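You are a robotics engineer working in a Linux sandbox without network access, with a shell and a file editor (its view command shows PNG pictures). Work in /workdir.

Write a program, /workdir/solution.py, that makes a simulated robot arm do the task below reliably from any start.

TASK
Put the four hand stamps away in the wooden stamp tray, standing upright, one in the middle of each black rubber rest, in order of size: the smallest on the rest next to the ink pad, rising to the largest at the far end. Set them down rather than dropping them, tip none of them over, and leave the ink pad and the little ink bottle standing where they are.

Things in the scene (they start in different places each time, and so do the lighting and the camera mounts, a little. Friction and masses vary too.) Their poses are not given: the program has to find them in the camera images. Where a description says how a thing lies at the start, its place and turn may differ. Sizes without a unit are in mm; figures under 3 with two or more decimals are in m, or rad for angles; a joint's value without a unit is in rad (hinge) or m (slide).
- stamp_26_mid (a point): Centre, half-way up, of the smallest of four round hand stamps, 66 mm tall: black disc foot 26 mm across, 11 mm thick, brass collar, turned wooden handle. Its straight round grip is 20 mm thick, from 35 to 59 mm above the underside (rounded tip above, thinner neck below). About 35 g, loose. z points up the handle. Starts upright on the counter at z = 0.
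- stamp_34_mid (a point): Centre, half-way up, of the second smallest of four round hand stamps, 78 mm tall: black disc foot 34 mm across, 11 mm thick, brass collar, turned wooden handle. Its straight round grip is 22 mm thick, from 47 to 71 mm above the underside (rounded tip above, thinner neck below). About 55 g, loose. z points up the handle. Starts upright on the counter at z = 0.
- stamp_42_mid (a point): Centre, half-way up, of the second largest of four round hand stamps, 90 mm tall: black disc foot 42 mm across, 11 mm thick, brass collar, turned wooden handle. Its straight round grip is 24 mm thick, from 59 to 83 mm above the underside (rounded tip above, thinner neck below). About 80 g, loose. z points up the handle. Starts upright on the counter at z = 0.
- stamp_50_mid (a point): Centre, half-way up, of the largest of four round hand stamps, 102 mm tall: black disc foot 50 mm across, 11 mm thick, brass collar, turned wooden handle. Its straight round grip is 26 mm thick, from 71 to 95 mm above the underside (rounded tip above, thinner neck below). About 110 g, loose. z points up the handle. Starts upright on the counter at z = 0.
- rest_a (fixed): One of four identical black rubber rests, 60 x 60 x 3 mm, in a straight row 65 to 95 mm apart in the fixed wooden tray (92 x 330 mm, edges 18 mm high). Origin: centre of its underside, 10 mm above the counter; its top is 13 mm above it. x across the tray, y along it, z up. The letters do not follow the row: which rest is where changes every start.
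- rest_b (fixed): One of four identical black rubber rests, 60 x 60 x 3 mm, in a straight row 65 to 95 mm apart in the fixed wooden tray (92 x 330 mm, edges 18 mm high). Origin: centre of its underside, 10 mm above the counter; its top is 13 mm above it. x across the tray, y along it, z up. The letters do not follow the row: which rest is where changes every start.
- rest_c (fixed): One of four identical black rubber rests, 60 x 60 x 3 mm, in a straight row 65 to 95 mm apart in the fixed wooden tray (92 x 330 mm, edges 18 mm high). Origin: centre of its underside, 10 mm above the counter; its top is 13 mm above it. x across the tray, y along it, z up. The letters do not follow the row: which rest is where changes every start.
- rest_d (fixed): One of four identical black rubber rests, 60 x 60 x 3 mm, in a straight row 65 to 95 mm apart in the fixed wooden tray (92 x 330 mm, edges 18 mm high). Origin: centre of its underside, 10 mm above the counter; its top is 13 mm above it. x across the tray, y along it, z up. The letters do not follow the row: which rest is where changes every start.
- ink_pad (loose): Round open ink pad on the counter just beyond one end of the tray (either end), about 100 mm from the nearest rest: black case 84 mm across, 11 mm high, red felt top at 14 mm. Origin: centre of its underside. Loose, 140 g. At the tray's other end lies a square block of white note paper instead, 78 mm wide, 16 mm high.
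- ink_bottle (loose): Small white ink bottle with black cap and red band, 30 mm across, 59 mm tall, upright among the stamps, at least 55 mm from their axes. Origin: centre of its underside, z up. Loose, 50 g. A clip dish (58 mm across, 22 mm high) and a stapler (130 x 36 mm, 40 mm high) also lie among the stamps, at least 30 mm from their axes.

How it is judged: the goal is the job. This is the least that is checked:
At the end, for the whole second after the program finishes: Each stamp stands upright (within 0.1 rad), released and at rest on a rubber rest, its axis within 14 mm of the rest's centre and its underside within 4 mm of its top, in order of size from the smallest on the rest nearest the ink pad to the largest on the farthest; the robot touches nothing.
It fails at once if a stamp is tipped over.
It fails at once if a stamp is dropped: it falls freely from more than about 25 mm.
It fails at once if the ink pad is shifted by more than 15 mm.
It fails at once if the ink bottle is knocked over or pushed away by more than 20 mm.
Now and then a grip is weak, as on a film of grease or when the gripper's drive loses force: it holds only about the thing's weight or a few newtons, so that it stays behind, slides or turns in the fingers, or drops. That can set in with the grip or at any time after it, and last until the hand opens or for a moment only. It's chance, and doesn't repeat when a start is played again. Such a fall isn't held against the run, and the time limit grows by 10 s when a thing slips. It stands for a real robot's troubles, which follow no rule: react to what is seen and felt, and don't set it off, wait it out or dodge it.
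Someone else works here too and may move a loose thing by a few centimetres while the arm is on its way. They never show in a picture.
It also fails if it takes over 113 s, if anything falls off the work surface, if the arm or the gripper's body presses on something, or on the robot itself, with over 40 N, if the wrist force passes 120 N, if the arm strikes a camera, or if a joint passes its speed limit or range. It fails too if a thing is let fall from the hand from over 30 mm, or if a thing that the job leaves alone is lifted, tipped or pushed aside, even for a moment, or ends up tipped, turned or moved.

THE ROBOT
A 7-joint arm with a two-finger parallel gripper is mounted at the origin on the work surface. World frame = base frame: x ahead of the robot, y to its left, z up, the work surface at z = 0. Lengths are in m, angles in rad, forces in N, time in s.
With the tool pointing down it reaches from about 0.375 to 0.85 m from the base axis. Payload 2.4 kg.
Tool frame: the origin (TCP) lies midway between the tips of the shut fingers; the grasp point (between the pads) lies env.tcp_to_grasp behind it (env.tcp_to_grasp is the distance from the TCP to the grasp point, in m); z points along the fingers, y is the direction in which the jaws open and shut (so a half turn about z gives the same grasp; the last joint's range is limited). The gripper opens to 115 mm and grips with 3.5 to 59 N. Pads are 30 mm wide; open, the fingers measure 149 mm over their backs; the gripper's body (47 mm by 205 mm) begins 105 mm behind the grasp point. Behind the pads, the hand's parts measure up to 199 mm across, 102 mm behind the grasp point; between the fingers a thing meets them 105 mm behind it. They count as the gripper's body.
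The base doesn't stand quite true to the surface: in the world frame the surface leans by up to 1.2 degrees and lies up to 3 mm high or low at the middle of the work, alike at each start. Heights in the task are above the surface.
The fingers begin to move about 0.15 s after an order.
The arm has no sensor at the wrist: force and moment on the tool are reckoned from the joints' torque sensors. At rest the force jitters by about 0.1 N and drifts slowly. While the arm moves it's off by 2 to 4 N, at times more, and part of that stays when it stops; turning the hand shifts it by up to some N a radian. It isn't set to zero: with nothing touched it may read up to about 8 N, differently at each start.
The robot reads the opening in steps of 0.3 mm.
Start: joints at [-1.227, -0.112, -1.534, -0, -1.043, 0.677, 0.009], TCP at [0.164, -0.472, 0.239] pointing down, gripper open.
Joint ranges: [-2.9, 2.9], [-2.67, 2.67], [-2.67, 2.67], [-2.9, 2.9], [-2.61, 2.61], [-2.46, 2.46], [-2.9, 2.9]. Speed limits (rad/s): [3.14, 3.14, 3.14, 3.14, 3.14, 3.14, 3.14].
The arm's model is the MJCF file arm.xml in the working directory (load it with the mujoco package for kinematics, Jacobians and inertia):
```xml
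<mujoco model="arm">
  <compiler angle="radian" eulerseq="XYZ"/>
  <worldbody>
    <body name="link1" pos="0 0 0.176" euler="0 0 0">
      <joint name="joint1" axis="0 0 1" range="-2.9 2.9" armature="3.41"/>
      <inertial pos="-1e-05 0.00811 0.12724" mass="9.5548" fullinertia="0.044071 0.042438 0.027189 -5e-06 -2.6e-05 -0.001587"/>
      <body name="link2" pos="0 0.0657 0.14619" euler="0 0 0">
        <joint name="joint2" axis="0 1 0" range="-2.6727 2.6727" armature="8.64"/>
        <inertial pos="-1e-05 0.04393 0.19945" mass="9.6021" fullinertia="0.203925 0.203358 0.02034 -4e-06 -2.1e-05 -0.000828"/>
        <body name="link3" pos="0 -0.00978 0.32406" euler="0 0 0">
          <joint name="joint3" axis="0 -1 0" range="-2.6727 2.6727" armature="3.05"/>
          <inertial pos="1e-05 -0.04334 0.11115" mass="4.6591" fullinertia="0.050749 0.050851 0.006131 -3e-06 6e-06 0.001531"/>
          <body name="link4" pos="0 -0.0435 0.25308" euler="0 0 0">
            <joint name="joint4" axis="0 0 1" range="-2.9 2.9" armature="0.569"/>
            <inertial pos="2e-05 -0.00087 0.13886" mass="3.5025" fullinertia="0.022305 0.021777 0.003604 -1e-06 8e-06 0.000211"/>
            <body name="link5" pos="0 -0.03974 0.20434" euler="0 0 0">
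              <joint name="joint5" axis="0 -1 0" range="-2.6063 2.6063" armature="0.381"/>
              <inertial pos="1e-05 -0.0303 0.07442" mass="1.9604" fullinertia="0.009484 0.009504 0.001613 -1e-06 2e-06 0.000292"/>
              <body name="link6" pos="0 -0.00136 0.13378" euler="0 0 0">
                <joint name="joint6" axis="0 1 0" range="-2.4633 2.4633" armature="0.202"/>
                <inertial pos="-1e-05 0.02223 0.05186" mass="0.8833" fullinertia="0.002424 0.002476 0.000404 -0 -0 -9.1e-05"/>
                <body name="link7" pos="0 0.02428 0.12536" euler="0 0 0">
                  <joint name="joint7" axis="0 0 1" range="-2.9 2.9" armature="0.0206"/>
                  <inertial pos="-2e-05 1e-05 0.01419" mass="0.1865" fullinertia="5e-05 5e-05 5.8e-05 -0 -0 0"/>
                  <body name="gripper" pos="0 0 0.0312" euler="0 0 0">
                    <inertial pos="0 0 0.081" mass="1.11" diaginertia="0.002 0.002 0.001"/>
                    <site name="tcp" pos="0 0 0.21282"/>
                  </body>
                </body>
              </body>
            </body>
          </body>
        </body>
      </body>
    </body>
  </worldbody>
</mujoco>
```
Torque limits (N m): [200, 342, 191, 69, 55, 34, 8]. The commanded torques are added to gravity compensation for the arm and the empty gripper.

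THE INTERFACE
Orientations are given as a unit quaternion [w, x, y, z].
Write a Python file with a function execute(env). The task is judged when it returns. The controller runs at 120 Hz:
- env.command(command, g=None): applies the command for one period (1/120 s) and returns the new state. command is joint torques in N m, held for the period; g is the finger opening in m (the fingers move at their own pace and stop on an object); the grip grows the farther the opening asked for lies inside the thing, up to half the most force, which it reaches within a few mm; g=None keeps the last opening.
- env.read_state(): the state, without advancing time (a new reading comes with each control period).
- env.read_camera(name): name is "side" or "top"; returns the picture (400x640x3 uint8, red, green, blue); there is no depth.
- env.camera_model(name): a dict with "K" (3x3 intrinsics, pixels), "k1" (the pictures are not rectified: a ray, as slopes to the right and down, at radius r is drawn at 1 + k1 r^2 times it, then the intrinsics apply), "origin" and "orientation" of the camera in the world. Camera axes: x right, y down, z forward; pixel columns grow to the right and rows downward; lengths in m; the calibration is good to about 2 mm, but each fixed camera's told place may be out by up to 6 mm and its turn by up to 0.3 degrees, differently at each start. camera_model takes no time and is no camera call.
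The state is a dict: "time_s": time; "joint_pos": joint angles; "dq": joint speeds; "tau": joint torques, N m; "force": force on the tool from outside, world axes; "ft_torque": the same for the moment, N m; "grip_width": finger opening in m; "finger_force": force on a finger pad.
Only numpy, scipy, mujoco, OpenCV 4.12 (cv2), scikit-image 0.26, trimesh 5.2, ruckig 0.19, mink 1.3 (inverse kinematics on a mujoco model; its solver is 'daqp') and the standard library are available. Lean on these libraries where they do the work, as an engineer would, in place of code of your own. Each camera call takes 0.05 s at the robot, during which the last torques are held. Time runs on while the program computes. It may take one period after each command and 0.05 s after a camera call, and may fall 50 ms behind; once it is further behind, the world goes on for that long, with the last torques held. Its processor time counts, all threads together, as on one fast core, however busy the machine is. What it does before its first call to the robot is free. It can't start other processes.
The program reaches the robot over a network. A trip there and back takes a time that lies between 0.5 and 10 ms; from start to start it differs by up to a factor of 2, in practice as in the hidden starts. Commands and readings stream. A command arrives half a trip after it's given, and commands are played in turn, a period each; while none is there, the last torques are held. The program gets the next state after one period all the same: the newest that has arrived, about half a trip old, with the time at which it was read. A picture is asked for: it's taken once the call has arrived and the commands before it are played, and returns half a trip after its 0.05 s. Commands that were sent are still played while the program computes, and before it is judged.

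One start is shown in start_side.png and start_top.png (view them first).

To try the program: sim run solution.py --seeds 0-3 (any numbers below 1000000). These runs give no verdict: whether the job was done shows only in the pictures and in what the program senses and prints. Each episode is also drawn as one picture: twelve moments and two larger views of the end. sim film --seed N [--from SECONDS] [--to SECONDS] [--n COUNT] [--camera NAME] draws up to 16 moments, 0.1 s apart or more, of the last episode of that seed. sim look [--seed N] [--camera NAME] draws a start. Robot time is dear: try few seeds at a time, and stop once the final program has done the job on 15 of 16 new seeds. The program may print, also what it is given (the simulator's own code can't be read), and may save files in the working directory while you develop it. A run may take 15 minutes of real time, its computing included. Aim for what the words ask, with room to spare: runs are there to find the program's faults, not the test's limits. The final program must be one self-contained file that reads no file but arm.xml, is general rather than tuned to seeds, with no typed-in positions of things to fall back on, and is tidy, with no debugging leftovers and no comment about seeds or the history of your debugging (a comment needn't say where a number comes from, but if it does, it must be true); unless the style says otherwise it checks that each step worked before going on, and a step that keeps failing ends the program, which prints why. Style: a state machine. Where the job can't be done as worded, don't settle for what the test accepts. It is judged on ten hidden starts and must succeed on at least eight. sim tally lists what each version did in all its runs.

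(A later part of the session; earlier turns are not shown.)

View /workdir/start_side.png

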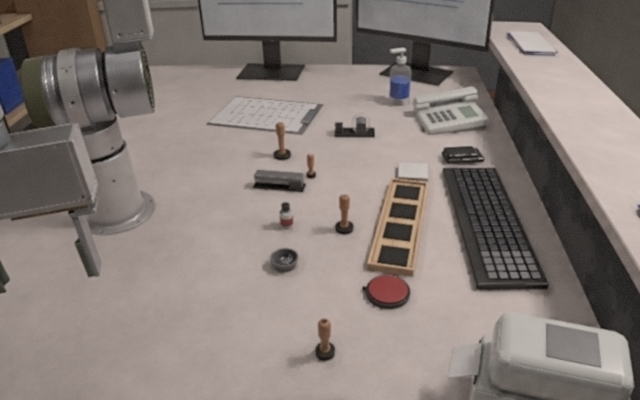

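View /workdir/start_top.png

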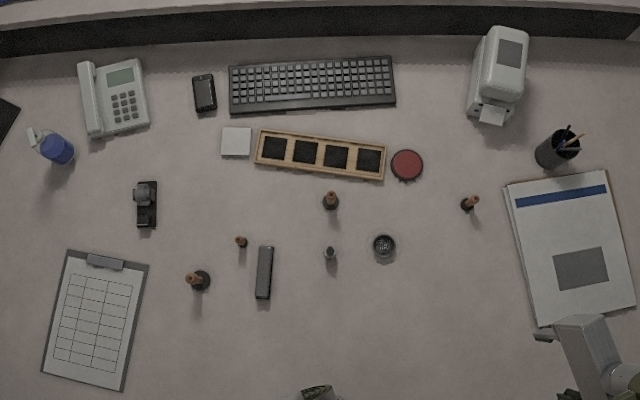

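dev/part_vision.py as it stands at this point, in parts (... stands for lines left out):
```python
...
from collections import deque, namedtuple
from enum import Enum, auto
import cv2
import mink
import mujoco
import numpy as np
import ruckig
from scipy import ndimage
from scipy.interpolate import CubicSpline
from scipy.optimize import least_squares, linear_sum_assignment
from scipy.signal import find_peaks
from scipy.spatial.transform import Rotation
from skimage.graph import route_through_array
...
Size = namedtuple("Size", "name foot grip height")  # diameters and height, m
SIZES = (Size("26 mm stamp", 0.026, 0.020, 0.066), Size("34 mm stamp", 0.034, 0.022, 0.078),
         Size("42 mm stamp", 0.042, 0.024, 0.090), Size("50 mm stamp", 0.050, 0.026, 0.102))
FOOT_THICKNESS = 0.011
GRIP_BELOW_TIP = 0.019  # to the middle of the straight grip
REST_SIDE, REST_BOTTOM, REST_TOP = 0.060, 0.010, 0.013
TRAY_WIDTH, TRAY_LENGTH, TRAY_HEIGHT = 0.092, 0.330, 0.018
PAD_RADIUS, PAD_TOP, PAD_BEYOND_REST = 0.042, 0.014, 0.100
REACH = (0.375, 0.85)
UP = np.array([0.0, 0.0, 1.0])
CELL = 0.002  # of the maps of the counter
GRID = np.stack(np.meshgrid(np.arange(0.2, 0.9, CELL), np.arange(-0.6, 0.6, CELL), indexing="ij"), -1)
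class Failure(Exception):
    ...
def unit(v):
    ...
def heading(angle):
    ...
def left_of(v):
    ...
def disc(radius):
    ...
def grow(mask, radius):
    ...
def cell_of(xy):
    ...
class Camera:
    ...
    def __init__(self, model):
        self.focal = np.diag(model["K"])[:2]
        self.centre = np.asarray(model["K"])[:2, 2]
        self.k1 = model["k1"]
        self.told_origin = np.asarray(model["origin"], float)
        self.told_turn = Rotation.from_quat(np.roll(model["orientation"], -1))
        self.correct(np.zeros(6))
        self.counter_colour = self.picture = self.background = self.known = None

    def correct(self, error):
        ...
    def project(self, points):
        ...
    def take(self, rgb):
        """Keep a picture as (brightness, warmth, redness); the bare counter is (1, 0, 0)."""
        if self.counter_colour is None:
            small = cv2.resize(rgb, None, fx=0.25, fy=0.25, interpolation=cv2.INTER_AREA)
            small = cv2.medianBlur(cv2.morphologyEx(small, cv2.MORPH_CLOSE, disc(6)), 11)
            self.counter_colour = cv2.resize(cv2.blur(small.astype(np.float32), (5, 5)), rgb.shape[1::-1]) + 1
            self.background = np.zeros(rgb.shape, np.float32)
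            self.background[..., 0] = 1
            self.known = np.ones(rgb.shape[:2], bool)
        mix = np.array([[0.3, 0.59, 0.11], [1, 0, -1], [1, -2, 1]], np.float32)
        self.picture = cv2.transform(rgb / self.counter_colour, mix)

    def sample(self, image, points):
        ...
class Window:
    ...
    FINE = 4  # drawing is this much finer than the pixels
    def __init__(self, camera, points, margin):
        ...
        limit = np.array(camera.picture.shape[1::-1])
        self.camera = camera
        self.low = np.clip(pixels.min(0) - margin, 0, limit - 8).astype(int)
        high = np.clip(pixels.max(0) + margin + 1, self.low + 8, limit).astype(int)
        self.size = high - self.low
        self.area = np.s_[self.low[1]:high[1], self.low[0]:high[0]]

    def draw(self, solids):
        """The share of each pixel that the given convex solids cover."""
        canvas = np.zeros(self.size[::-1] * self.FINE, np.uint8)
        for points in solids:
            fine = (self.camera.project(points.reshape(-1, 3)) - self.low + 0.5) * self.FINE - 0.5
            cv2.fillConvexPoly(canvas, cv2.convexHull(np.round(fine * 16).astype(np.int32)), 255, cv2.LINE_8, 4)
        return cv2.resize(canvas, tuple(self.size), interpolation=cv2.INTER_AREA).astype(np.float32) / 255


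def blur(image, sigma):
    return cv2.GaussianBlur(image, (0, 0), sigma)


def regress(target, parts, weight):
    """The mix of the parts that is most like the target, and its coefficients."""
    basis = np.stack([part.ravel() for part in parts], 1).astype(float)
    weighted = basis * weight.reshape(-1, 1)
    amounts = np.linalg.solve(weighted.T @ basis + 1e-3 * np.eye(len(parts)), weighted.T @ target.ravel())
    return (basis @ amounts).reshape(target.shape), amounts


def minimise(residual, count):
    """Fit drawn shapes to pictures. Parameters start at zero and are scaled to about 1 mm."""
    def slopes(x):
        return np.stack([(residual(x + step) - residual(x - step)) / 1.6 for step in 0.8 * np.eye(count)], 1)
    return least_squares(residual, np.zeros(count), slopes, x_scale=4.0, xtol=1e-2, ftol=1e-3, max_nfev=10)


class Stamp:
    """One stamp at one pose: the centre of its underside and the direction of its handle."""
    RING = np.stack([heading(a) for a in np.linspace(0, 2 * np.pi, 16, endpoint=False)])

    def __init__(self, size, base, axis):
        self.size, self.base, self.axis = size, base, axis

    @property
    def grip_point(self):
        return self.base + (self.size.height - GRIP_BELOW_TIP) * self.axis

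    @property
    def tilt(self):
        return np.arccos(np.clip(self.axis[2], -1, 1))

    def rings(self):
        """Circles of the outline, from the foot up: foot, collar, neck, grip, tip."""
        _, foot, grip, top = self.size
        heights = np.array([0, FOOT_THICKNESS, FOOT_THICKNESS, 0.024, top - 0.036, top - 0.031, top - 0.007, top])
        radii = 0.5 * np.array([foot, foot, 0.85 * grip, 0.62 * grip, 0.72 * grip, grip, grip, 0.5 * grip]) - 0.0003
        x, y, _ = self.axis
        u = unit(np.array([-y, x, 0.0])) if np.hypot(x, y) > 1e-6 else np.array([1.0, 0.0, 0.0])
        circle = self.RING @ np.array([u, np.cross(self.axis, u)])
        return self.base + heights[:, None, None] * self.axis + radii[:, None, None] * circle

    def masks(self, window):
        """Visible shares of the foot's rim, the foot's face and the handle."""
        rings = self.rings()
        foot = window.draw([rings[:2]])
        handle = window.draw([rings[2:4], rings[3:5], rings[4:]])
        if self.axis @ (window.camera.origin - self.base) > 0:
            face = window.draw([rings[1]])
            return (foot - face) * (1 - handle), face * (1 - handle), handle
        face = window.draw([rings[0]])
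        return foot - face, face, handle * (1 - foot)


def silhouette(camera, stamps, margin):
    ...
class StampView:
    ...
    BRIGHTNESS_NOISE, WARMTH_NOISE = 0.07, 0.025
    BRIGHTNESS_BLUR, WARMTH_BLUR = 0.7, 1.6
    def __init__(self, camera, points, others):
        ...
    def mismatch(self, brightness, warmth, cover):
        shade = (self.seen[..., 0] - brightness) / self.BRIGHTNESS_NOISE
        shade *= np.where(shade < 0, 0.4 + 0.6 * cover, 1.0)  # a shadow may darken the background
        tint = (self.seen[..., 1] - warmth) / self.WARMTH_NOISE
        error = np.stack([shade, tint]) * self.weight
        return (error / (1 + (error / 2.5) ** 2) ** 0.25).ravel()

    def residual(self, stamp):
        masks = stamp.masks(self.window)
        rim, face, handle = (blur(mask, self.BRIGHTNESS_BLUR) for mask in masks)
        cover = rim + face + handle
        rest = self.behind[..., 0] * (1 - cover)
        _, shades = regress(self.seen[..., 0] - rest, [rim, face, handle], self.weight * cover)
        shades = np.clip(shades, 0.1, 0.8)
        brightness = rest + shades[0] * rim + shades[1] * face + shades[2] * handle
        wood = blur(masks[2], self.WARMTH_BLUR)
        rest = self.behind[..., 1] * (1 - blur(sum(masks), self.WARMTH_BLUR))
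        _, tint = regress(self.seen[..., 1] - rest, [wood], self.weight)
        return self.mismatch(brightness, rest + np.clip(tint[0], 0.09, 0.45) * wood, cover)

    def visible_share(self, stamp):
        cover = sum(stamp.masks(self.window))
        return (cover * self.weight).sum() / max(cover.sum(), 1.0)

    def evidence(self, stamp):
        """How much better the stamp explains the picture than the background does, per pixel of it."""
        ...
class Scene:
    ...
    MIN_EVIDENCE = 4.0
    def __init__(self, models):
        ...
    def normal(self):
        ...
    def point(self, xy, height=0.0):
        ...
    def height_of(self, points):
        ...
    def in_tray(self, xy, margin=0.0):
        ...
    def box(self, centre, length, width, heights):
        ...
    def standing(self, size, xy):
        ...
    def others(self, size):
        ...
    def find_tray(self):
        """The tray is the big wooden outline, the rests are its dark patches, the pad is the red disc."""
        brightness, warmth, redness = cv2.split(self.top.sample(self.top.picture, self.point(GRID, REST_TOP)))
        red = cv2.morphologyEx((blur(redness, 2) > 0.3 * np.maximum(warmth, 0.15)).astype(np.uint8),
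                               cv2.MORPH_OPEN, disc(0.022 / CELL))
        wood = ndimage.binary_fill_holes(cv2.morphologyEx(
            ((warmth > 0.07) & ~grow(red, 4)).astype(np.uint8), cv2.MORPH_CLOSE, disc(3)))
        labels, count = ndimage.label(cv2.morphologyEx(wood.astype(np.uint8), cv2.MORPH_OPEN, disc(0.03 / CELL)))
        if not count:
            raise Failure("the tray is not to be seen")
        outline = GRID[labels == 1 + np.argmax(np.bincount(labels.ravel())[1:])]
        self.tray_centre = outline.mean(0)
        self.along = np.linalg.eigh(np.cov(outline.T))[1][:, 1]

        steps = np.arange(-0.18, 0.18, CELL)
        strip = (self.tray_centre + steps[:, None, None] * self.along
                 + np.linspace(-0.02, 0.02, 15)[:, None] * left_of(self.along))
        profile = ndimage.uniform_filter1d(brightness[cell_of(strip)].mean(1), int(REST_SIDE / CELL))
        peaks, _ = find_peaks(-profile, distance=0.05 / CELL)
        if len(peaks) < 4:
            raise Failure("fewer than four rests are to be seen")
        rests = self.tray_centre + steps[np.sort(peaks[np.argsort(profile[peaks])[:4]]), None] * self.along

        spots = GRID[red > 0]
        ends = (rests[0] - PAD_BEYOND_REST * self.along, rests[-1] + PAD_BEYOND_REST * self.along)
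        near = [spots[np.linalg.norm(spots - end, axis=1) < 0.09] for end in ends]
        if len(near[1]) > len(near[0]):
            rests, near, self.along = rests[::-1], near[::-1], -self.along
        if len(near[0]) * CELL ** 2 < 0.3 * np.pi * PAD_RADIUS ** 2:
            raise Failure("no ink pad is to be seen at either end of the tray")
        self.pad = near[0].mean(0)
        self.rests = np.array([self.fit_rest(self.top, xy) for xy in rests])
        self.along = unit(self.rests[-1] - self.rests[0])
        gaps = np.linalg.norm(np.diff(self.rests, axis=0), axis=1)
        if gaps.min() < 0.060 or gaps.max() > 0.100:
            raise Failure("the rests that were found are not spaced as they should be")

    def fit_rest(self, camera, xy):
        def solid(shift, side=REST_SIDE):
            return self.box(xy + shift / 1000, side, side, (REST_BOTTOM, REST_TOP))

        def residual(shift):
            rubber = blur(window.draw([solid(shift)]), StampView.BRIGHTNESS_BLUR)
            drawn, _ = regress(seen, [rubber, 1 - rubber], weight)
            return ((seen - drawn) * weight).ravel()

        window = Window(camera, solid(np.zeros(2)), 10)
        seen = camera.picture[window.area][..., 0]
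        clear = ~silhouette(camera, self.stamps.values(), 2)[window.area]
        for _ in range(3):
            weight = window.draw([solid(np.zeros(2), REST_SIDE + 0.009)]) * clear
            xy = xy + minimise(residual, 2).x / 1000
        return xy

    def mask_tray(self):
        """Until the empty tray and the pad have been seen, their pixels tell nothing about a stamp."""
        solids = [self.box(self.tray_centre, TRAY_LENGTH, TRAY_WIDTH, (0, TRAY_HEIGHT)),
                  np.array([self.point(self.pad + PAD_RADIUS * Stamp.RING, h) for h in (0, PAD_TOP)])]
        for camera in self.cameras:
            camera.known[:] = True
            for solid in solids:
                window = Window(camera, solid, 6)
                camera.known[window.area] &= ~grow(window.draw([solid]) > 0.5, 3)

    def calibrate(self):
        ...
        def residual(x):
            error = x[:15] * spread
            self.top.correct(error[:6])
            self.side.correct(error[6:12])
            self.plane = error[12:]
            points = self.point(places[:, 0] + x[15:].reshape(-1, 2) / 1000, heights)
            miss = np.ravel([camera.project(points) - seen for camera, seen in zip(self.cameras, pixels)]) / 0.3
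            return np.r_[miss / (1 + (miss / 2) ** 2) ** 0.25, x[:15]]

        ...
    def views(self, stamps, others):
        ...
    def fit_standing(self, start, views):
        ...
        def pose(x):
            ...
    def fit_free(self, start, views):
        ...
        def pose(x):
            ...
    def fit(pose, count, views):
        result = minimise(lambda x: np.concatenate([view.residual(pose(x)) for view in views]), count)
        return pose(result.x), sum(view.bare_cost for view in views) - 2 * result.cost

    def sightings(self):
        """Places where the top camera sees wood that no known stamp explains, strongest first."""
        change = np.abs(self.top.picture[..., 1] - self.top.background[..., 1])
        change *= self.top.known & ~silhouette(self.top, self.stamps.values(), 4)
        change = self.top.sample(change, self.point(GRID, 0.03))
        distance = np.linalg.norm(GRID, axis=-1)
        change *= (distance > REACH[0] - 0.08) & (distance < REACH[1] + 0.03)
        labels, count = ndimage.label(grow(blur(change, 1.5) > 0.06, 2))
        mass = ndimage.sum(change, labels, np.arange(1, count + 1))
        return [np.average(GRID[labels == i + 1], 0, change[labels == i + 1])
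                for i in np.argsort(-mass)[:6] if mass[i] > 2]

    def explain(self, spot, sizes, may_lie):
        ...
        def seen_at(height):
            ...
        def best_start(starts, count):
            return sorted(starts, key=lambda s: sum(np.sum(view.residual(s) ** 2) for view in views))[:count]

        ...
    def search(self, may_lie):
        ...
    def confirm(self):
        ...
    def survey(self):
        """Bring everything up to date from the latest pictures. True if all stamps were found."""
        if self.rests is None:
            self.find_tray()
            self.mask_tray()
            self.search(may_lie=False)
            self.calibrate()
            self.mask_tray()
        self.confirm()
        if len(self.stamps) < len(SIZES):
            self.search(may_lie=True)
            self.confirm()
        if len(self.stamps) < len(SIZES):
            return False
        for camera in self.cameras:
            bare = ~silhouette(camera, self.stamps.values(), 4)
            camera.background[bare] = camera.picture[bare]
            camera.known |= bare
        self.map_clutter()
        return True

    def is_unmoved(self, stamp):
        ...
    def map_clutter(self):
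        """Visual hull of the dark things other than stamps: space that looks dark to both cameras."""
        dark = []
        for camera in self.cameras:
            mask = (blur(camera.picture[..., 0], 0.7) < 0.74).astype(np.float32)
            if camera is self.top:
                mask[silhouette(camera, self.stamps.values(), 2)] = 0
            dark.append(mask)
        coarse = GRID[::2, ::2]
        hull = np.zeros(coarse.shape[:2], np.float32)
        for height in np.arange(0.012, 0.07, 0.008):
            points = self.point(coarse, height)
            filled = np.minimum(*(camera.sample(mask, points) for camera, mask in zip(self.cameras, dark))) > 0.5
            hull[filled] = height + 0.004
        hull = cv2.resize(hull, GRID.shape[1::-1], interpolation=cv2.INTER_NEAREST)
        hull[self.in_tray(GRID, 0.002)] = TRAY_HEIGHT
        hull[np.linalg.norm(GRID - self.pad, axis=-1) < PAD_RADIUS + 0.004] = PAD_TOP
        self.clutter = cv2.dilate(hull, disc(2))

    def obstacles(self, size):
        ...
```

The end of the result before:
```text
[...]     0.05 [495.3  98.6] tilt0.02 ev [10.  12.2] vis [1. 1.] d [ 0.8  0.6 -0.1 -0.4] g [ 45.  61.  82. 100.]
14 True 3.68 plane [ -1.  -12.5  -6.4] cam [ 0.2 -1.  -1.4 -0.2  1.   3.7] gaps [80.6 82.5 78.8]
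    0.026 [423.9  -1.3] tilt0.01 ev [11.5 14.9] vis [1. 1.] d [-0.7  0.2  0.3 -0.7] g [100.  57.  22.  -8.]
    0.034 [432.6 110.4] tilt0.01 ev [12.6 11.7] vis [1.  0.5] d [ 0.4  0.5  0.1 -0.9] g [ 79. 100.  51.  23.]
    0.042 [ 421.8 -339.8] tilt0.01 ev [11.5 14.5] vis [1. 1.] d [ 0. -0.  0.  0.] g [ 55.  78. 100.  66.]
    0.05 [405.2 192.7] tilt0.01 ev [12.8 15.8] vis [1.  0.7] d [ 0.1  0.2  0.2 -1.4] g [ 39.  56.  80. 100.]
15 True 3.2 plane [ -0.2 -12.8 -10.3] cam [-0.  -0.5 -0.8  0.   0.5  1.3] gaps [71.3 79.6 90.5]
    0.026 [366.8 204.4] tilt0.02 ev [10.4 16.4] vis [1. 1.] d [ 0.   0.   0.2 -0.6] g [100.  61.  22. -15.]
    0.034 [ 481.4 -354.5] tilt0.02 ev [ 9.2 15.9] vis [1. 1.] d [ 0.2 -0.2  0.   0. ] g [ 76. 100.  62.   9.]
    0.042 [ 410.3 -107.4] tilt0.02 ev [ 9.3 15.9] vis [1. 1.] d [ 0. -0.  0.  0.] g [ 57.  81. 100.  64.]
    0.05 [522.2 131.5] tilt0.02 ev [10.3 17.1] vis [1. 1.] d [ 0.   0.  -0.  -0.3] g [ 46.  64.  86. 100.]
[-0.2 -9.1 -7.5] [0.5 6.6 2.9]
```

```bash
cd /workdir; cat > dev/prof.py <<'E'
import pickle,glob,cProfile,pstats
from part_vision import *
np.set_printoptions(precision=1,suppress=True,linewidth=200)
D=[pickle.load(open(f,'rb')) for f in sorted(glob.glob('data/cap_*'))]
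def go(d):
    S=Scene([d['top_m'],d['side_m']]); S.top.take(d['top']); S.side.take(d['side']); S.survey(); return S
cProfile.run('go(D[2]);go(D[10])','/tmp/p'); pstats.Stats('/tmp/p').sort_stats('cumtime').print_stats(32)
for i in (1,0,5,3):
    S=go(D[i]); print(i,[np.array([S.fit_rest(c,xy)-xy for xy in S.rests]).ravel()*1000 for c in S.cameras])
E
OMP_NUM_THREADS=1 python dev/prof.py | cut -c1-170
```

View /workdir/pics/z.png

```text
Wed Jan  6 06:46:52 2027    /tmp/p

         3173171 function calls (3169011 primitive calls) in 17.558 seconds

   Ordered by: cumulative time
   List reduced from 385 to 32 due to restriction <32>

   ncalls  tottime  percall  cumtime  percall filename:lineno(function)
        1    0.000    0.000   17.558   17.558 {built-in method builtins.exec}
        1    0.003    0.003   17.558   17.558 <string>:1(<module>)
        2    0.000    0.000   17.554    8.777 /workdir/dev/prof.py:5(go)
        2    0.066    0.033   17.499    8.749 /workdir/dev/part_vision.py:465(survey)
      175    0.001    0.000   13.955    0.080 /workdir/dev/part_vision.py:145(minimise)
        3    0.001    0.000   13.763    4.588 /workdir/dev/part_vision.py:445(search)
     8058    1.176    0.000   13.569    0.002 /workdir/dev/part_vision.py:216(residual)
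       18    0.005    0.000   13.526    0.751 /workdir/dev/part_vision.py:414(explain)
      103    0.001    0.000   13.112    0.127 /workdir/dev/part_vision.py:397(fit)
     3690    0.096    0.000   12.316    0.003 /workdir/dev/part_vision.py:399(<lambda>)
      706    0.066    0.000   10.560    0.015 /workdir/dev/part_vision.py:147(slopes)
     8363    0.255    0.000    6.974    0.001 /workdir/dev/part_vision.py:177(masks)
       80    0.001    0.000    6.963    0.087 /workdir/dev/part_vision.py:381(fit_standing)
       23    0.000    0.000    6.151    0.267 /workdir/dev/part_vision.py:387(fit_free)
    26387    1.255    0.000    5.273    0.000 /workdir/dev/part_vision.py:124(draw)
    17326    1.311    0.000    2.968    0.000 /workdir/dev/part_vision.py:137(regress)
    44261    1.749    0.000    2.171    0.000 /workdir/dev/part_vision.py:88(project)
8976/7956    0.103    0.000    1.883    0.000 {built-in method builtins.sum}
     9666    0.510    0.000    1.869    0.000 /workdir/dev/part_vision.py:167(rings)
29060/26000    0.042    0.000    1.835    0.000 {built-in method builtins.sorted}


1 [array([ 1.2, -0.7, -0.9,  0.7,  1.8, -0.6, -0.9,  0.5]), array([ 2.9, -7.3,  0.8, -5.6,  3.3, -6.3, -0.2, -3. ])]
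0 [array([-0.4, -0.6,  0.3,  0.2,  0. ,  0. ,  0.1,  0.4]), array([-0. ,  1.2, -0.2, -0.4, -0.1, -0.1, -0.1, -0.4])]
5 [array([ 0.4, -0.1,  0.3, -0. , -0.1,  0.1,  0. ,  0.1]), array([-0.2, -0.1, -0.2, -0. ,  0.2, -0.3, -0. , -0.3])]
3 [array([ 0.1,  0.2,  0.4,  0.2,  0.3,  0.5, -0.5, -0.6]), array([-0.2, -0.4, -0.1, -0.6, -0.2, -1. , -0.2,  0.1])]
```

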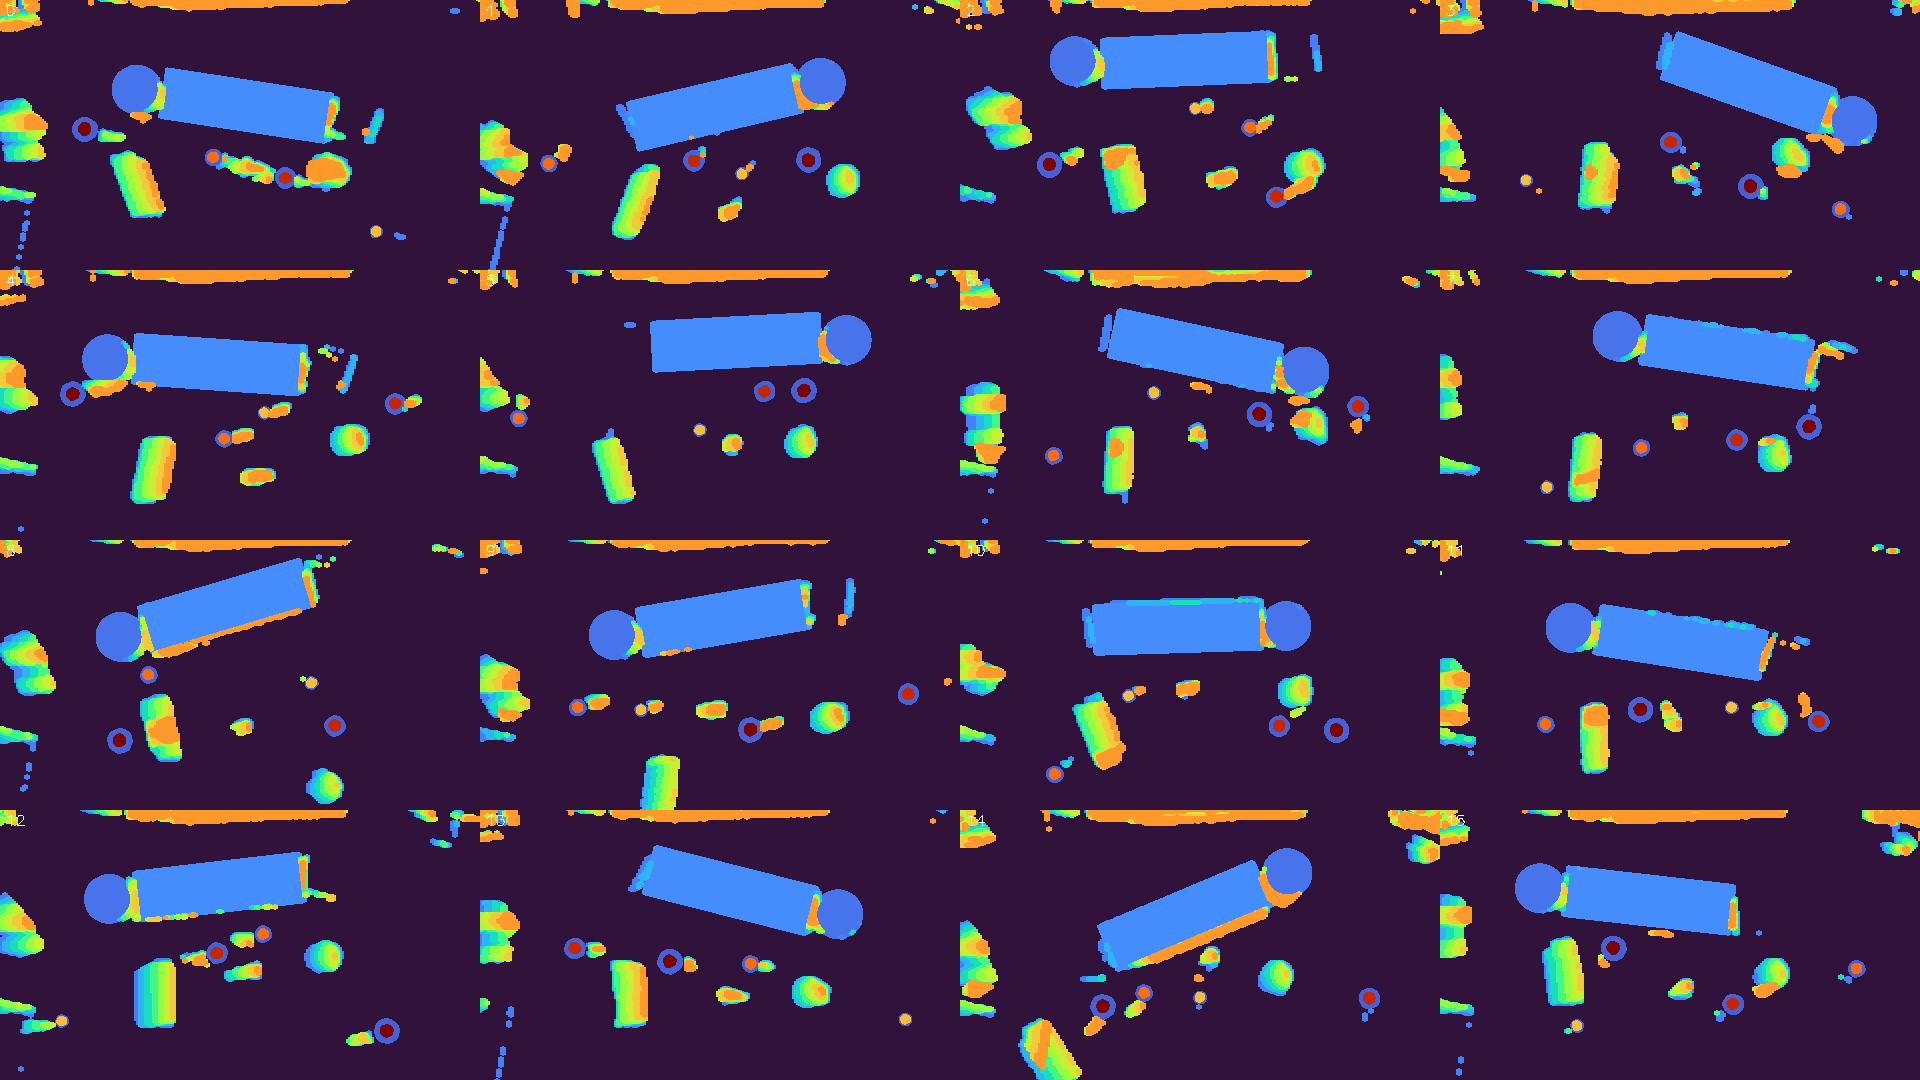

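```bash
cd /workdir; cat > dev/e1.py <<'E'
import re
p='dev/part_vision.py'; s=open(p).read()
def rep(a,b):
    global s
    assert s.count(a)==1,(s.count(a),a); s=s.replace(a,b)
def between(a,b,new):
    global s
    i=s.index(a); j=s.index(b,i); s=s[:i]+new+s[j:]
rep("self.counter_colour = self.picture =","self.counter_colour = self.contrast = self.picture =")
rep("""            self.background = np.zeros""","""            self.contrast = 1 - np.percentile((rgb / self.counter_colour)[::2, ::2, 1], 1.0)
            self.background = np.zeros""")
rep("""        self.picture = cv2.transform(rgb / self.counter_colour, mix)
""","""        gain = 0.8 / self.contrast  # evens out haze
        self.picture = cv2.transform(rgb / self.counter_colour, np.c_[gain * mix, [1 - gain, 0, 0]])
""")
between("    def draw(self, solids):","def blur(",'''    def place(self, points):
        """Drawing coordinates (four fractional bits) of world points."""
        fine = (self.camera.project(points) - self.low + 0.5) * self.FINE - 0.5
        return np.round(fine * 16).astype(np.int32)

    def draw(self, solids):
        """The share of each pixel that is covered by convex solids, each given as placed points."""
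        canvas = np.zeros(self.size[::-1] * self.FINE, np.uint8)
        for points in solids:
            cv2.fillConvexPoly(canvas, cv2.convexHull(points.reshape(-1, 2)), 255, cv2.LINE_8, 4)
        return cv2.resize(canvas, tuple(self.size), interpolation=cv2.INTER_AREA) * np.float32(1 / 255)


''')
between("def regress(","class Stamp:",'''def regress(target, parts, weight):
    """The amounts of the parts (channels of an image) whose sum is most like the target."""
    basis = parts.reshape(target.size, -1)
    weighted = basis * weight.reshape(-1, 1)
    return np.linalg.solve(weighted.T @ basis + 1e-3 * np.eye(basis.shape[1]), weighted.T @ target.ravel())


def minimise(residual, count):
    """Fit drawn shapes to pictures. Parameters are in mm and start at zero. Returns them and the cost.

    Gauss-Newton with wide difference steps and a line search, since a drawing changes in steps."""
    x = np.zeros(count)
    error = residual(x)
    for sweep in range(3 + count):
        delta = 0.8 * (-1) ** sweep
        slopes = np.stack([(residual(x + delta * e) - error) / delta for e in np.eye(count)], 1).astype(float)
        step = -np.linalg.solve(slopes.T @ slopes + 1e-2 * np.eye(count), slopes.T @ error)
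        moved = 0.0
        for scale in (1.5, 3, 6):
            trial = residual(x + scale * step)
            if trial @ trial >= error @ error:
                break
            error, moved = trial, scale
        x = x + moved * step
        if sweep and moved * np.abs(step).max() < 0.3:
            break
    return x, error @ error


''')
rep("""        x, y, _ = self.axis
        u = unit(np.array([-y, x, 0.0])) if np.hypot(x, y) > 1e-6 else np.array([1.0, 0.0, 0.0])
        circle = self.RING @ np.array([u, np.cross(self.axis, u)])
""","""        x, y, z = self.axis
        c, s = heading(np.arctan2(y, x))
        circle = self.RING @ np.array([[-s, c, 0], [-z * c, -z * s, np.hypot(x, y)]])
""")
rep("""        rings = self.rings()
        foot = w""","""        rings = window.place(self.rings())
        foot = w""")
between("    def residual(self, stamp):","    def visible_share",'''    def residual(self, stamp):
        masks = cv2.merge(stamp.masks(self.window))
        sharp, soft = blur(masks, self.BRIGHTNESS_BLUR), blur(masks, self.WARMTH_BLUR)
        cover = cv2.transform(sharp, np.ones((1, 3)))
        brightness = self.behind[..., 0] * (1 - cover)
        shades = regress(self.seen[..., 0] - brightness, sharp, self.weight * cover)
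        brightness += cv2.transform(sharp, np.clip(shades, 0.1, 0.8)[None])
        warmth = self.behind[..., 1] * (1 - cv2.transform(soft, np.ones((1, 3))))
        tint = regress(self.seen[..., 1] - warmth, soft[..., 2], self.weight)
        warmth += min(max(float(tint[0]), 0.09), 0.45) * soft[..., 2]
        return self.mismatch(brightness, warmth, cover)

''')
rep("return (error / (1 + (error / 2.5) ** 2) ** 0.25).ravel()","return soften(error, 2.5).ravel()")
rep("miss / (1 + (miss / 2) ** 2) ** 0.25","soften(miss, 2.0)")
rep("def regress(",'''def soften(error, knee):
    """Shrink large errors, so that their squares grow only in proportion."""
    return error / np.sqrt(np.sqrt(1 + (error / knee) ** 2))


def regress(''')
rep("""        self.rests = np.array([self.fit_rest(self.top, xy) for xy in rests])
        self.along = unit(self.rests[-1] - self.rests[0])
""","""        self.rests = np.array([self.fit_rest(self.top, xy) for xy in rests])
        self.along = unit(self.rests[-1] - self.rests[0])
""")
between("    def fit_rest(","    def mask_tray",'''    def fit_rest(self, camera, xy):
        """Centre of the dark square near a place, matched in a view of the tray rectified to 1 mm."""
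        reach, half, border = 22, int(REST_SIDE * 500), 5
        steps = np.arange(-reach - half - border, reach + half + border + 1)
        axes = np.array([self.along, left_of(self.along)]) / 1000
        places = xy + np.stack(np.meshgrid(steps, steps, indexing="ij"), -1) @ axes
        patch = camera.sample(camera.picture, self.point(places, (REST_BOTTOM + REST_TOP) / 2))
        square = np.pad(np.zeros((2 * half + 1,) * 2, np.float32), border, constant_values=1)
        match = blur(cv2.matchTemplate(patch[..., 0] + patch[..., 1], square, cv2.TM_CCOEFF_NORMED), 1.5)
        peak = ndimage.center_of_mass(np.maximum(match - 0.92 * match.max(), 0))
        return xy + (np.array(peak) - reach) @ axes

''')
rep("grow(window.draw([solid]) > 0.5, 3)","grow(window.draw([window.place(solid)]) > 0.5, 3)")
rep("""        result = minimise(lambda x: np.concatenate([view.residual(pose(x)) for view in views]), count)
        return pose(result.x), sum(view.bare_cost for view in views) - 2 * result.cost""","""        x, cost = minimise(lambda x: np.concatenate([view.residual(pose(x)) for view in views]), count)
        return pose(x), sum(view.bare_cost for view in views) - cost""")
rep("""            self.find_tray()
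""","""            self.find_tray()
            self.calibrate()
""")
rep("key=lambda s: sum(np.sum(view.residual(s) ** 2) for view in views))","key=lambda s: np.sum(views[0].residual(s) ** 2))")
rep("for i in np.argsort(-mass)[:6] if mass[i] > 2]","for i in np.argsort(-mass)[:len(SIZES) - len(self.stamps) + 1] if mass[i] > 4]")
between("        dark = []","        hull = cv2.resize",'''        above = blur(self.top.picture[..., 0], 0.7)
        above[silhouette(self.top, self.stamps.values(), 2)] = 1
        aside = blur(self.side.picture[..., 0], 0.7)
        hidden = silhouette(self.side, self.stamps.values(), 2) | (self.side.background[..., 1] > 0.08)
        aside = cv2.merge([aside, hidden.astype(np.float32)])
        coarse = GRID[::2, ::2]
        hull = np.zeros(coarse.shape[:2], np.float32)
        for height in np.arange(0.012, 0.066, 0.008):
            points = self.point(coarse, height)
            from_side, blocked = cv2.split(self.side.sample(aside, points))
            limit = np.where(blocked > 0.5, 0.55, 0.74)  # one view alone must be darker than a shadow
            hull[(self.top.sample(above, points) < limit) & (from_side < 0.74)] = height + 0.004
''')
rep("hull[self.in_tray(GRID, 0.002)]","hull[self.in_tray(GRID, 0.008)]")
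rep("PAD_RADIUS + 0.004]","PAD_RADIUS + 0.008]")
open(p,'w').write(s)
E
python dev/e1.py; OMP_NUM_THREADS=1 python dev/tv.py;  OMP_NUM_THREADS=1 python dev/prof.py | cut -c1-170 | grep -v nix
```

View /workdir/pics/z.png

```text
0 True 2.05 plane [ -0.   -3.3 -10.7] cam [-0.3  0.3 -0.8  0.3 -0.3  0.9] gaps [80.7 80.1 79.5]
    0.026 [ 595.9 -508.3] tilt0.95 ev [4.1 0. ] vis [1. 0.] d [ -8.4  -1.6   1.1 -23.9] g [ 100.   46.  -98. -243.]
    0.034 [484.4  51.5] tilt0.01 ev [15.5 14.3] vis [1. 1.] d [0.2 0.2 0.  0. ] g [ 81. 100.  63.  27.]
    0.042 [442.9 -93.1] tilt0.01 ev [14.3 15.6] vis [1. 1.] d [-0.  -0.1 -0.   0.3] g [ 58.  81. 100.  66.]
    0.05 [540.2 308.3] tilt0.01 ev [12.2 14.3] vis [1. 1.] d [0.2 0.6 0.  0. ] g [ 44.  62.  85. 100.]
1 False 1.86 plane [ -1.5 -10.6  -3.7] cam [ 1.6 -2.3  0.3 -1.6  2.4  3. ] gaps [75.  88.8 75.2]
    0.034 [472.5 338. ] tilt0.01 ev [11.2 13.4] vis [1. 1.] d [-0.5 -0.6 -0.  -0.8] g [ 82. 100.  58.  14.]
    0.042 [477.9  48.1] tilt0.01 ev [11.9 13.1] vis [1. 1.] d [ 0.2 -0.1  0.   0.3] g [ 55.  82. 100.  58.]
    0.05 [ 479.5 -179.3] tilt0.01 ev [12. 13.] vis [1. 1.] d [-0.  -0.7 -0.5  0.3] g [ 42.  58.  80. 100.]
2 False 1.76 plane [  0.1 -14.4   1.3] cam [-1.4 -0.1 -0.   1.4  0.1 -0.1] gaps [85.8 68.7 80.1]
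    0.034 [ 543.1 -103.2] tilt0.01 ev [16.3 15.4] vis [1. 1.] d [-0.3 -0.1  0.3  0.9] g [ 80. 100.  55.   5.]
    0.042 [ 404.4 -155.5] tilt0.01 ev [13.4 12.1] vis [1. 1.] d [-0.  -0.8 -0.2  1.3] g [ 56.  80. 100.  55.]
    0.05 [468.5 297.3] tilt0.01 ev [13.6 13.8] vis [1. 1.] d [ 0.2  0.5  0.1 -1.9] g [ 49.  66.  87. 100.]
3 True 2.02 plane [ -0.4 -14.6 -15. ] cam [ 1.   0.8 -2.4 -0.9 -0.7  3.4] gaps [76.1 85.4 81. ]
    0.026 [ 531.2 -524. ] tilt2.57 ev [4. 0.] vis [1. 0.] d [  4.9 -13.7   0.    0. ] g [ 100.  264.  577. 1034.]
    0.034 [ 379.9 -322.4] tilt0.02 ev [12.8 14.1] vis [1. 1.] d [ 0.1 -0.3  0.5  0.2] g [ 77. 100.  60.   8.]
    0.042 [514.5  17.8] tilt0.02 ev [11.4 12. ] vis [1. 1.] d [0. 0. 0. 0.] g [ 55.  83. 100.  69.]
    0.05 [ 425.8 -142.2] tilt0.02 ev [12.  13.5] vis [1. 1.] d [ 0.  -0.3  0.   0. ] g [ 42.  58.  82. 100.]
4 True 1.61 plane [ -0.  -10.4  -4.8] cam [ 0.5  0.3  0.2 -0.5 -0.3 -0.1] gaps [73.9 79.3 87. ]
    0.026 [ 588.1 -507.5] tilt1.06 ev [5.2 0. ] vis [1. 0.] d [-8.2 -1.3  1.1 -6.4] g [100.  73.  22. -83.]
    0.034 [461.4  30.2] tilt0.01 ev [11.8 12.4] vis [1. 1.] d [ 0.1 -0.2 -0.1  1. ] g [ 75. 100.  70.  35.]
    0.042 [ 531.4 -312.6] tilt0.01 ev [12.9 11.3] vis [1. 1.] d [-0.2  0.6  0.   0. ] g [ 54.  76. 100.  54.]
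    0.05 [550.4 333.4] tilt0.01 ev [11.3 12. ] vis [1. 1.] d [ 0.   0.   0.1 -1.8] g [ 45.  65.  88. 100.]
5 False 1.97 plane [ -0.1   0.6 -10.3] cam [ 1.   0.2 -0.3 -1.  -0.2  0.6] gaps [74.  89.8 70.5]
    0.034 [502.6 401.5] tilt0.01 ev [14.2 13.6] vis [1. 1.] d [-0.4 -0.2  0.2  0.8] g [ 83. 100.  64.  22.]
    0.042 [556.3 -91.1] tilt0.01 ev [14.1 20.5] vis [1.  0.4] d [0.3 0.1 0.4 0.9] g [ 46.  75. 100.  57.]
    0.05 [ 557.8 -170.2] tilt0.01 ev [13.  11.7] vis [1.  0.6] d [ 0.5 -0.8  0.3  2. ] g [ 55.  70.  87. 100.]
6 True 2.06 plane [  0.4 -11.9  -9.1] cam [-0.7 -0.1  0.1  0.7  0.1 -1.1] gaps [74.9 79.3 84.6]
    0.026 [ 531.7 -539.2] tilt2.54 ev [4.7 0. ] vis [1. 0.] d [  1.3  -1.5   1.1 -10.1] g [ 100.  447.  993. 1595.]
    0.034 [427.2 290.8] tilt0.01 ev [11.8 12.7] vis [1. 1.] d [ 0.   0.  -0.6  0.2] g [ 78. 100.  68.  39.]
    0.042 [ 525.8 -318.6] tilt0.01 ev [10.9 15.4] vis [1. 1.] d [-0.7 -1.1  0.   0. ] g [ 54.  77. 100.  71.]
    0.05 [ 510.2 -121.5] tilt0.01 ev [11.7 14.6] vis [1. 1.] d [-0.8 -0.4  0.   0. ] g [ 41.  58.  81. 100.]
7 True 1.24 plane [ -0.3 -11.4  -5.9] cam [ 1.  -1.   0.9 -1.   1.  -0.2] gaps [82.5 82.7 81.4]
    0.026 [364.3 265.4] tilt0.01 ev [13.2 12. ] vis [1. 1.] d [ 0.6  0.4 -0.6  0.7] g [100.  72.  40.   5.]
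    0.034 [442.8  76.6] tilt0.01 ev [14.3 15.6] vis [1. 1.] d [ 0.6  0.2 -0.7  0.6] g [ 76. 100.  80.  53.]
    0.042 [ 459.1 -114.2] tilt0.01 ev [11.5 12.8] vis [1. 1.] d [-0.4  0.4 -0.4  0.2] g [ 55.  80. 100.  62.]
    0.05 [ 485.2 -258.5] tilt0.01 ev [12.1 13.5] vis [1. 1.] d [ 0.3 -1.   0.   0. ] g [ 45.  61.  83. 100.]
8 False 2.61 plane [-0.7 -5.2 -6.4] cam [-0.1 -1.2 -0.3  0.1  1.2  1.9] gaps [84.8 76.3 81. ]
    0.026 [ 532.1 -536.2] tilt2.58 ev [ 4.9 -0. ] vis [1. 0.] d [1.3 0.8 0.  0. ] g [100. 263. 471. 724.]
    0.034 [529.4 180.6] tilt0.01 ev [13.9 15.6] vis [1. 1.] d [0. 0. 0. 0.] g [ 77. 100.  63.  25.]
    0.05 [397.7 238.2] tilt0.01 ev [11.9 14.1] vis [1. 1.] d [ 0.   0.  -0.5  0.1] g [ 45.  60.  80. 100.]
9 False 1.48 plane [  0.  -13.7  -6.2] cam [-2.2 -0.4 -1.1  2.2  0.4  1.1] gaps [78.6 84.6 74.3]
    0.034 [464.2 283.8] tilt0.02 ev [12.4 11.6] vis [1. 1.] d [ 0.   0.  -0.1 -0.1] g [ 78. 100.  66.  27.]
    0.042 [ 490.7 -377.8] tilt0.02 ev [14.  11.4] vis [1. 1.] d [-0.2 -0.9  0.   0. ] g [ 57.  77. 100.  56.]
    0.05 [419.  -62.4] tilt0.02 ev [12.6 11.5] vis [1. 1.] d [ 0.5 -0.2 -0.6 -0.1] g [ 42.  56.  78. 100.]
10 True 1.57 plane [  0.7 -11.6  -8.1] cam [ 0.3  1.3 -0.4 -0.3 -1.4 -1.2] gaps [89.4 77.2 80. ]
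    0.026 [ 597.2 -584.5] tilt1.96 ev [4.4 0. ] vis [1. 0.] d [-9.6 29.9  0.   0. ] g [ 100.   57.  -45. -219.]
    0.034 [329.8 289.6] tilt0.01 ev [10.4 10.4] vis [1. 1.] d [ 0.6 -0.2 -0.9  0.6] g [ 79. 100.  75.  38.]
    0.042 [ 426.2 -159.6] tilt0.01 ev [11.8  8.7] vis [1. 1.] d [0.2 0.  0.  0. ] g [ 56.  79. 100.  59.]
    0.05 [ 418.3 -274.6] tilt0.01 ev [12.6  7.9] vis [1. 1.] d [-0.1 -0.   0.   0. ] g [ 44.  58.  79. 100.]
11 True 1.71 plane [  0.1 -10.9  -9.1] cam [ 1.5 -0.2  0.9 -1.5  0.2 -1. ] gaps [82.9 75.7 76.5]
    0.026 [ 591.5 -511.1] tilt0.97 ev [5.8 0. ] vis [1. 0.] d [-10.4   3.    1.8 -21.9] g [ 100.   53.  -36. -177.]
    0.034 [430.1 267.6] tilt0.01 ev [16.4 12.8] vis [1.  0.9] d [ 0.   0.  -0.5  0.1] g [ 78. 100.  74.  47.]
    0.042 [ 435.4 -278.9] tilt0.01 ev [13.4 12.7] vis [1. 1.] d [ 0.4 -0.3  0.3  0.4] g [ 57.  78. 100.  70.]
    0.05 [458.9  77.8] tilt0.01 ev [13.1 15.8] vis [1. 1.] d [ 0.9  0.3 -0.2  0.6] g [ 47.  65.  87. 100.]
12 True 1.05 plane [-0.  -8.7 -8.6] cam [-1.1 -0.3 -0.4  1.1  0.3  0.5] gaps [88.5 72.5 88.4]
    0.026 [376.5 355.2] tilt0.01 ev [18.3 20.8] vis [1. 1.] d [ 0.4  0.2 -0.8  0.3] g [100.  72.  41.   9.]
    0.034 [550.5 -47.2] tilt0.01 ev [14.7 21.9] vis [1. 1.] d [-0.6  0.  -0.2 -0.5] g [ 84. 100.  61.  18.]
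    0.042 [512.2  44.9] tilt0.01 ev [15.1 21. ] vis [1. 1.] d [ 0.4 -0.1 -0.2  0.7] g [ 59.  82. 100.  70.]
    0.05 [ 356.6 -295.1] tilt0.01 ev [11.2 20.5] vis [1. 1.] d [ 0.   0.  -0.2 -0.2] g [ 48.  64.  83. 100.]
13 False 1.4 plane [ -0.1 -14.   -9.2] cam [-2.2 -0.6 -0.4  2.2  0.6  0.5] gaps [80.6 73.5 76. ]
    0.026 [ 380.  -372.8] tilt0.02 ev [14.4 15.3] vis [1. 1.] d [0. 0. 0. 0.] g [100.  60.   9. -34.]
    0.042 [521.4 288.4] tilt0.02 ev [ 9.7 11.8] vis [1. 1.] d [0. 0. 0. 0.] g [ 55.  79. 100.  81.]
    0.05 [495.3  98.6] tilt0.02 ev [11.6 13. ] vis [1. 1.] d [ 0.6  0.7 -0.3 -0.3] g [ 44.  60.  81. 100.]
14 False 1.43 plane [ -1.  -12.8  -8.2] cam [ 0.2 -1.4 -0.7 -0.2  1.5  3. ] gaps [80.5 82.  79.2]
    0.034 [433.  109.7] tilt0.02 ev [12.1 12.5] vis [1.  0.5] d [ 0.   0.  -0.1 -0.4] g [ 80. 100.  51.  20.]
    0.042 [ 422.  -340.5] tilt0.02 ev [10.9 15.3] vis [1. 1.] d [-0.  -0.6  0.3  0.3] g [ 55.  78. 100.  66.]
    0.05 [405.3 191.9] tilt0.02 ev [12.1 16.9] vis [1.  0.7] d [ 0.   0.   0.  -0.5] g [ 39.  56.  80. 100.]
15 False 1.41 plane [ -0.3 -13.2 -12.6] cam [ 0.1 -0.5 -0.4 -0.1  0.5  1.1] gaps [71.4 79.5 90. ]
    0.034 [ 481.9 -355. ] tilt0.02 ev [ 9.3 16.3] vis [1. 1.] d [ 0.   0.  -0.1 -0.5] g [ 76. 100.  61.   9.]
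    0.042 [ 410.6 -107.5] tilt0.02 ev [ 9.5 16.3] vis [1. 1.] d [0. 0. 0. 0.] g [ 57.  81. 100.  64.]
    0.05 [522.7 131.9] tilt0.02 ev [10.3 17.5] vis [1. 1.] d [ 0.  -0.3  0.   0. ] g [ 46.  64.  86. 100.]
[ -0.2 -10.4  -7.9] [0.5 4.2 3.6]
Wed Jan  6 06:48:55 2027    /tmp/p

         697258 function calls (697165 primitive calls) in 3.615 seconds

   Ordered by: cumulative time
   List reduced from 420 to 32 due to restriction <32>

   ncalls  tottime  percall  cumtime  percall filename:lineno(function)
        1    0.000    0.000    3.615    3.615 {built-in method builtins.exec}
        1    0.000    0.000    3.615    3.615 <string>:1(<module>)
        2    0.000    0.000    3.615    1.808 /workdir/dev/prof.py:5(go)
        2    0.020    0.010    3.577    1.789 /workdir/dev/part_vision.py:484(survey)
        4    0.001    0.000    2.352    0.588 /workdir/dev/part_vision.py:464(search)
     3376    0.196    0.000    2.293    0.001 /workdir/dev/part_vision.py:241(residual)
       90    0.001    0.000    2.200    0.024 /workdir/dev/part_vision.py:416(fit)
       90    0.047    0.001    2.195    0.024 /workdir/dev/part_vision.py:155(minimise)
       14    0.003    0.000    2.194    0.157 /workdir/dev/part_vision.py:433(explain)
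     1576    0.017    0.000    2.120    0.001 /workdir/dev/part_vision.py:418(<lambda>)
       72    0.000    0.000    1.368    0.019 /workdir/dev/part_vision.py:400(fit_standing)
     3635    0.071    0.000    1.034    0.000 /workdir/dev/part_vision.py:202(masks)
       18    0.000    0.000    0.834    0.046 /workdir/dev/part_vision.py:406(fit_free)
    10921    0.145    0.000    0.588    0.000 /workdir/dev/part_vision.py:131(draw)
        4    0.001    0.000    0.566    0.142 /workdir/dev/part_vision.py:367(calibrate)
     6752    0.202    0.000    0.471    0.000 /workdir/dev/part_vision.py:148(regress)
     5389    0.292    0.000    0.386    0.000 /workdir/dev/part_vision.py:88(project)
        4    0.000    0.000    0.350    0.087 /workdir/dev/part_vision.py:473(confirm)
       40    0.011    0.000    0.299    0.007 /workdir/dev/part_vision.py:345(fit_rest)
       48    0.000    0.000    0.296    0.006 /workdir/dev/part_vision.py:439(best_start)
       50    0.001    0.000    0.296    0.006 {built-in method builtins.sorted}
      396    0.003    0.000    0.295    0.001 /workdir/dev/part_vision.py:440(<lambda>)
     3452    0.150    0.000    0.260    0.000 /workdir/dev/part_vision.py:234(mismatch)
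    10930    0.259    0.000    0.259    0.000 {resize}
       60    0.004    0.000    0.242    0.004 /workdir/dev/part_vision.py:108(sample)
     3651    0.050    0.000    0.218    0.000 /workdir/dev/part_vision.py:126(place)
     6800    0.005    0.000    0.212    0.000 /workdir/dev/part_vision.py:139(blur)
       40    0.210    0.005    0.210    0.005 {matchTemplate}
     6800    0.207    0.000    0.207    0.000 {GaussianBlur}
     4661    0.152    0.000    0.195    0.000 /workdir/dev/part_vision.py:192(rings)
        2    0.007    0.003    0.188    0.094 /workdir/dev/part_vision.py:308(find_tray)


1 [array([-0. ,  0.1, -0.1,  0.1,  0. ,  0.1,  0. ,  0.1]), array([ 0. , -0.2,  0.1, -0.2,  0. , -0.4,  0. , -0.1])]
0 [array([-0.1, -0. ,  0.1,  0. ,  0. , -0.1, -0. ,  0.1]), array([ 0.1,  0.1, -0.1, -0. , -0. ,  0.1, -0. , -0.2])]
5 [array([ 0.3, -0. ,  0.2, -0.1, -0.1,  0.1, -0. ,  0.1]), array([-0.1,  0. , -0.1,  0.2,  0.1, -0.2,  0.1, -0.2])]
3 [array([0.1, 0. , 0.2, 0. , 0.1, 0.1, 0.1, 0.1]), array([-0. , -0.1, -0.1, -0.1, -0.1, -0.1, -0. , -0.1])]
```

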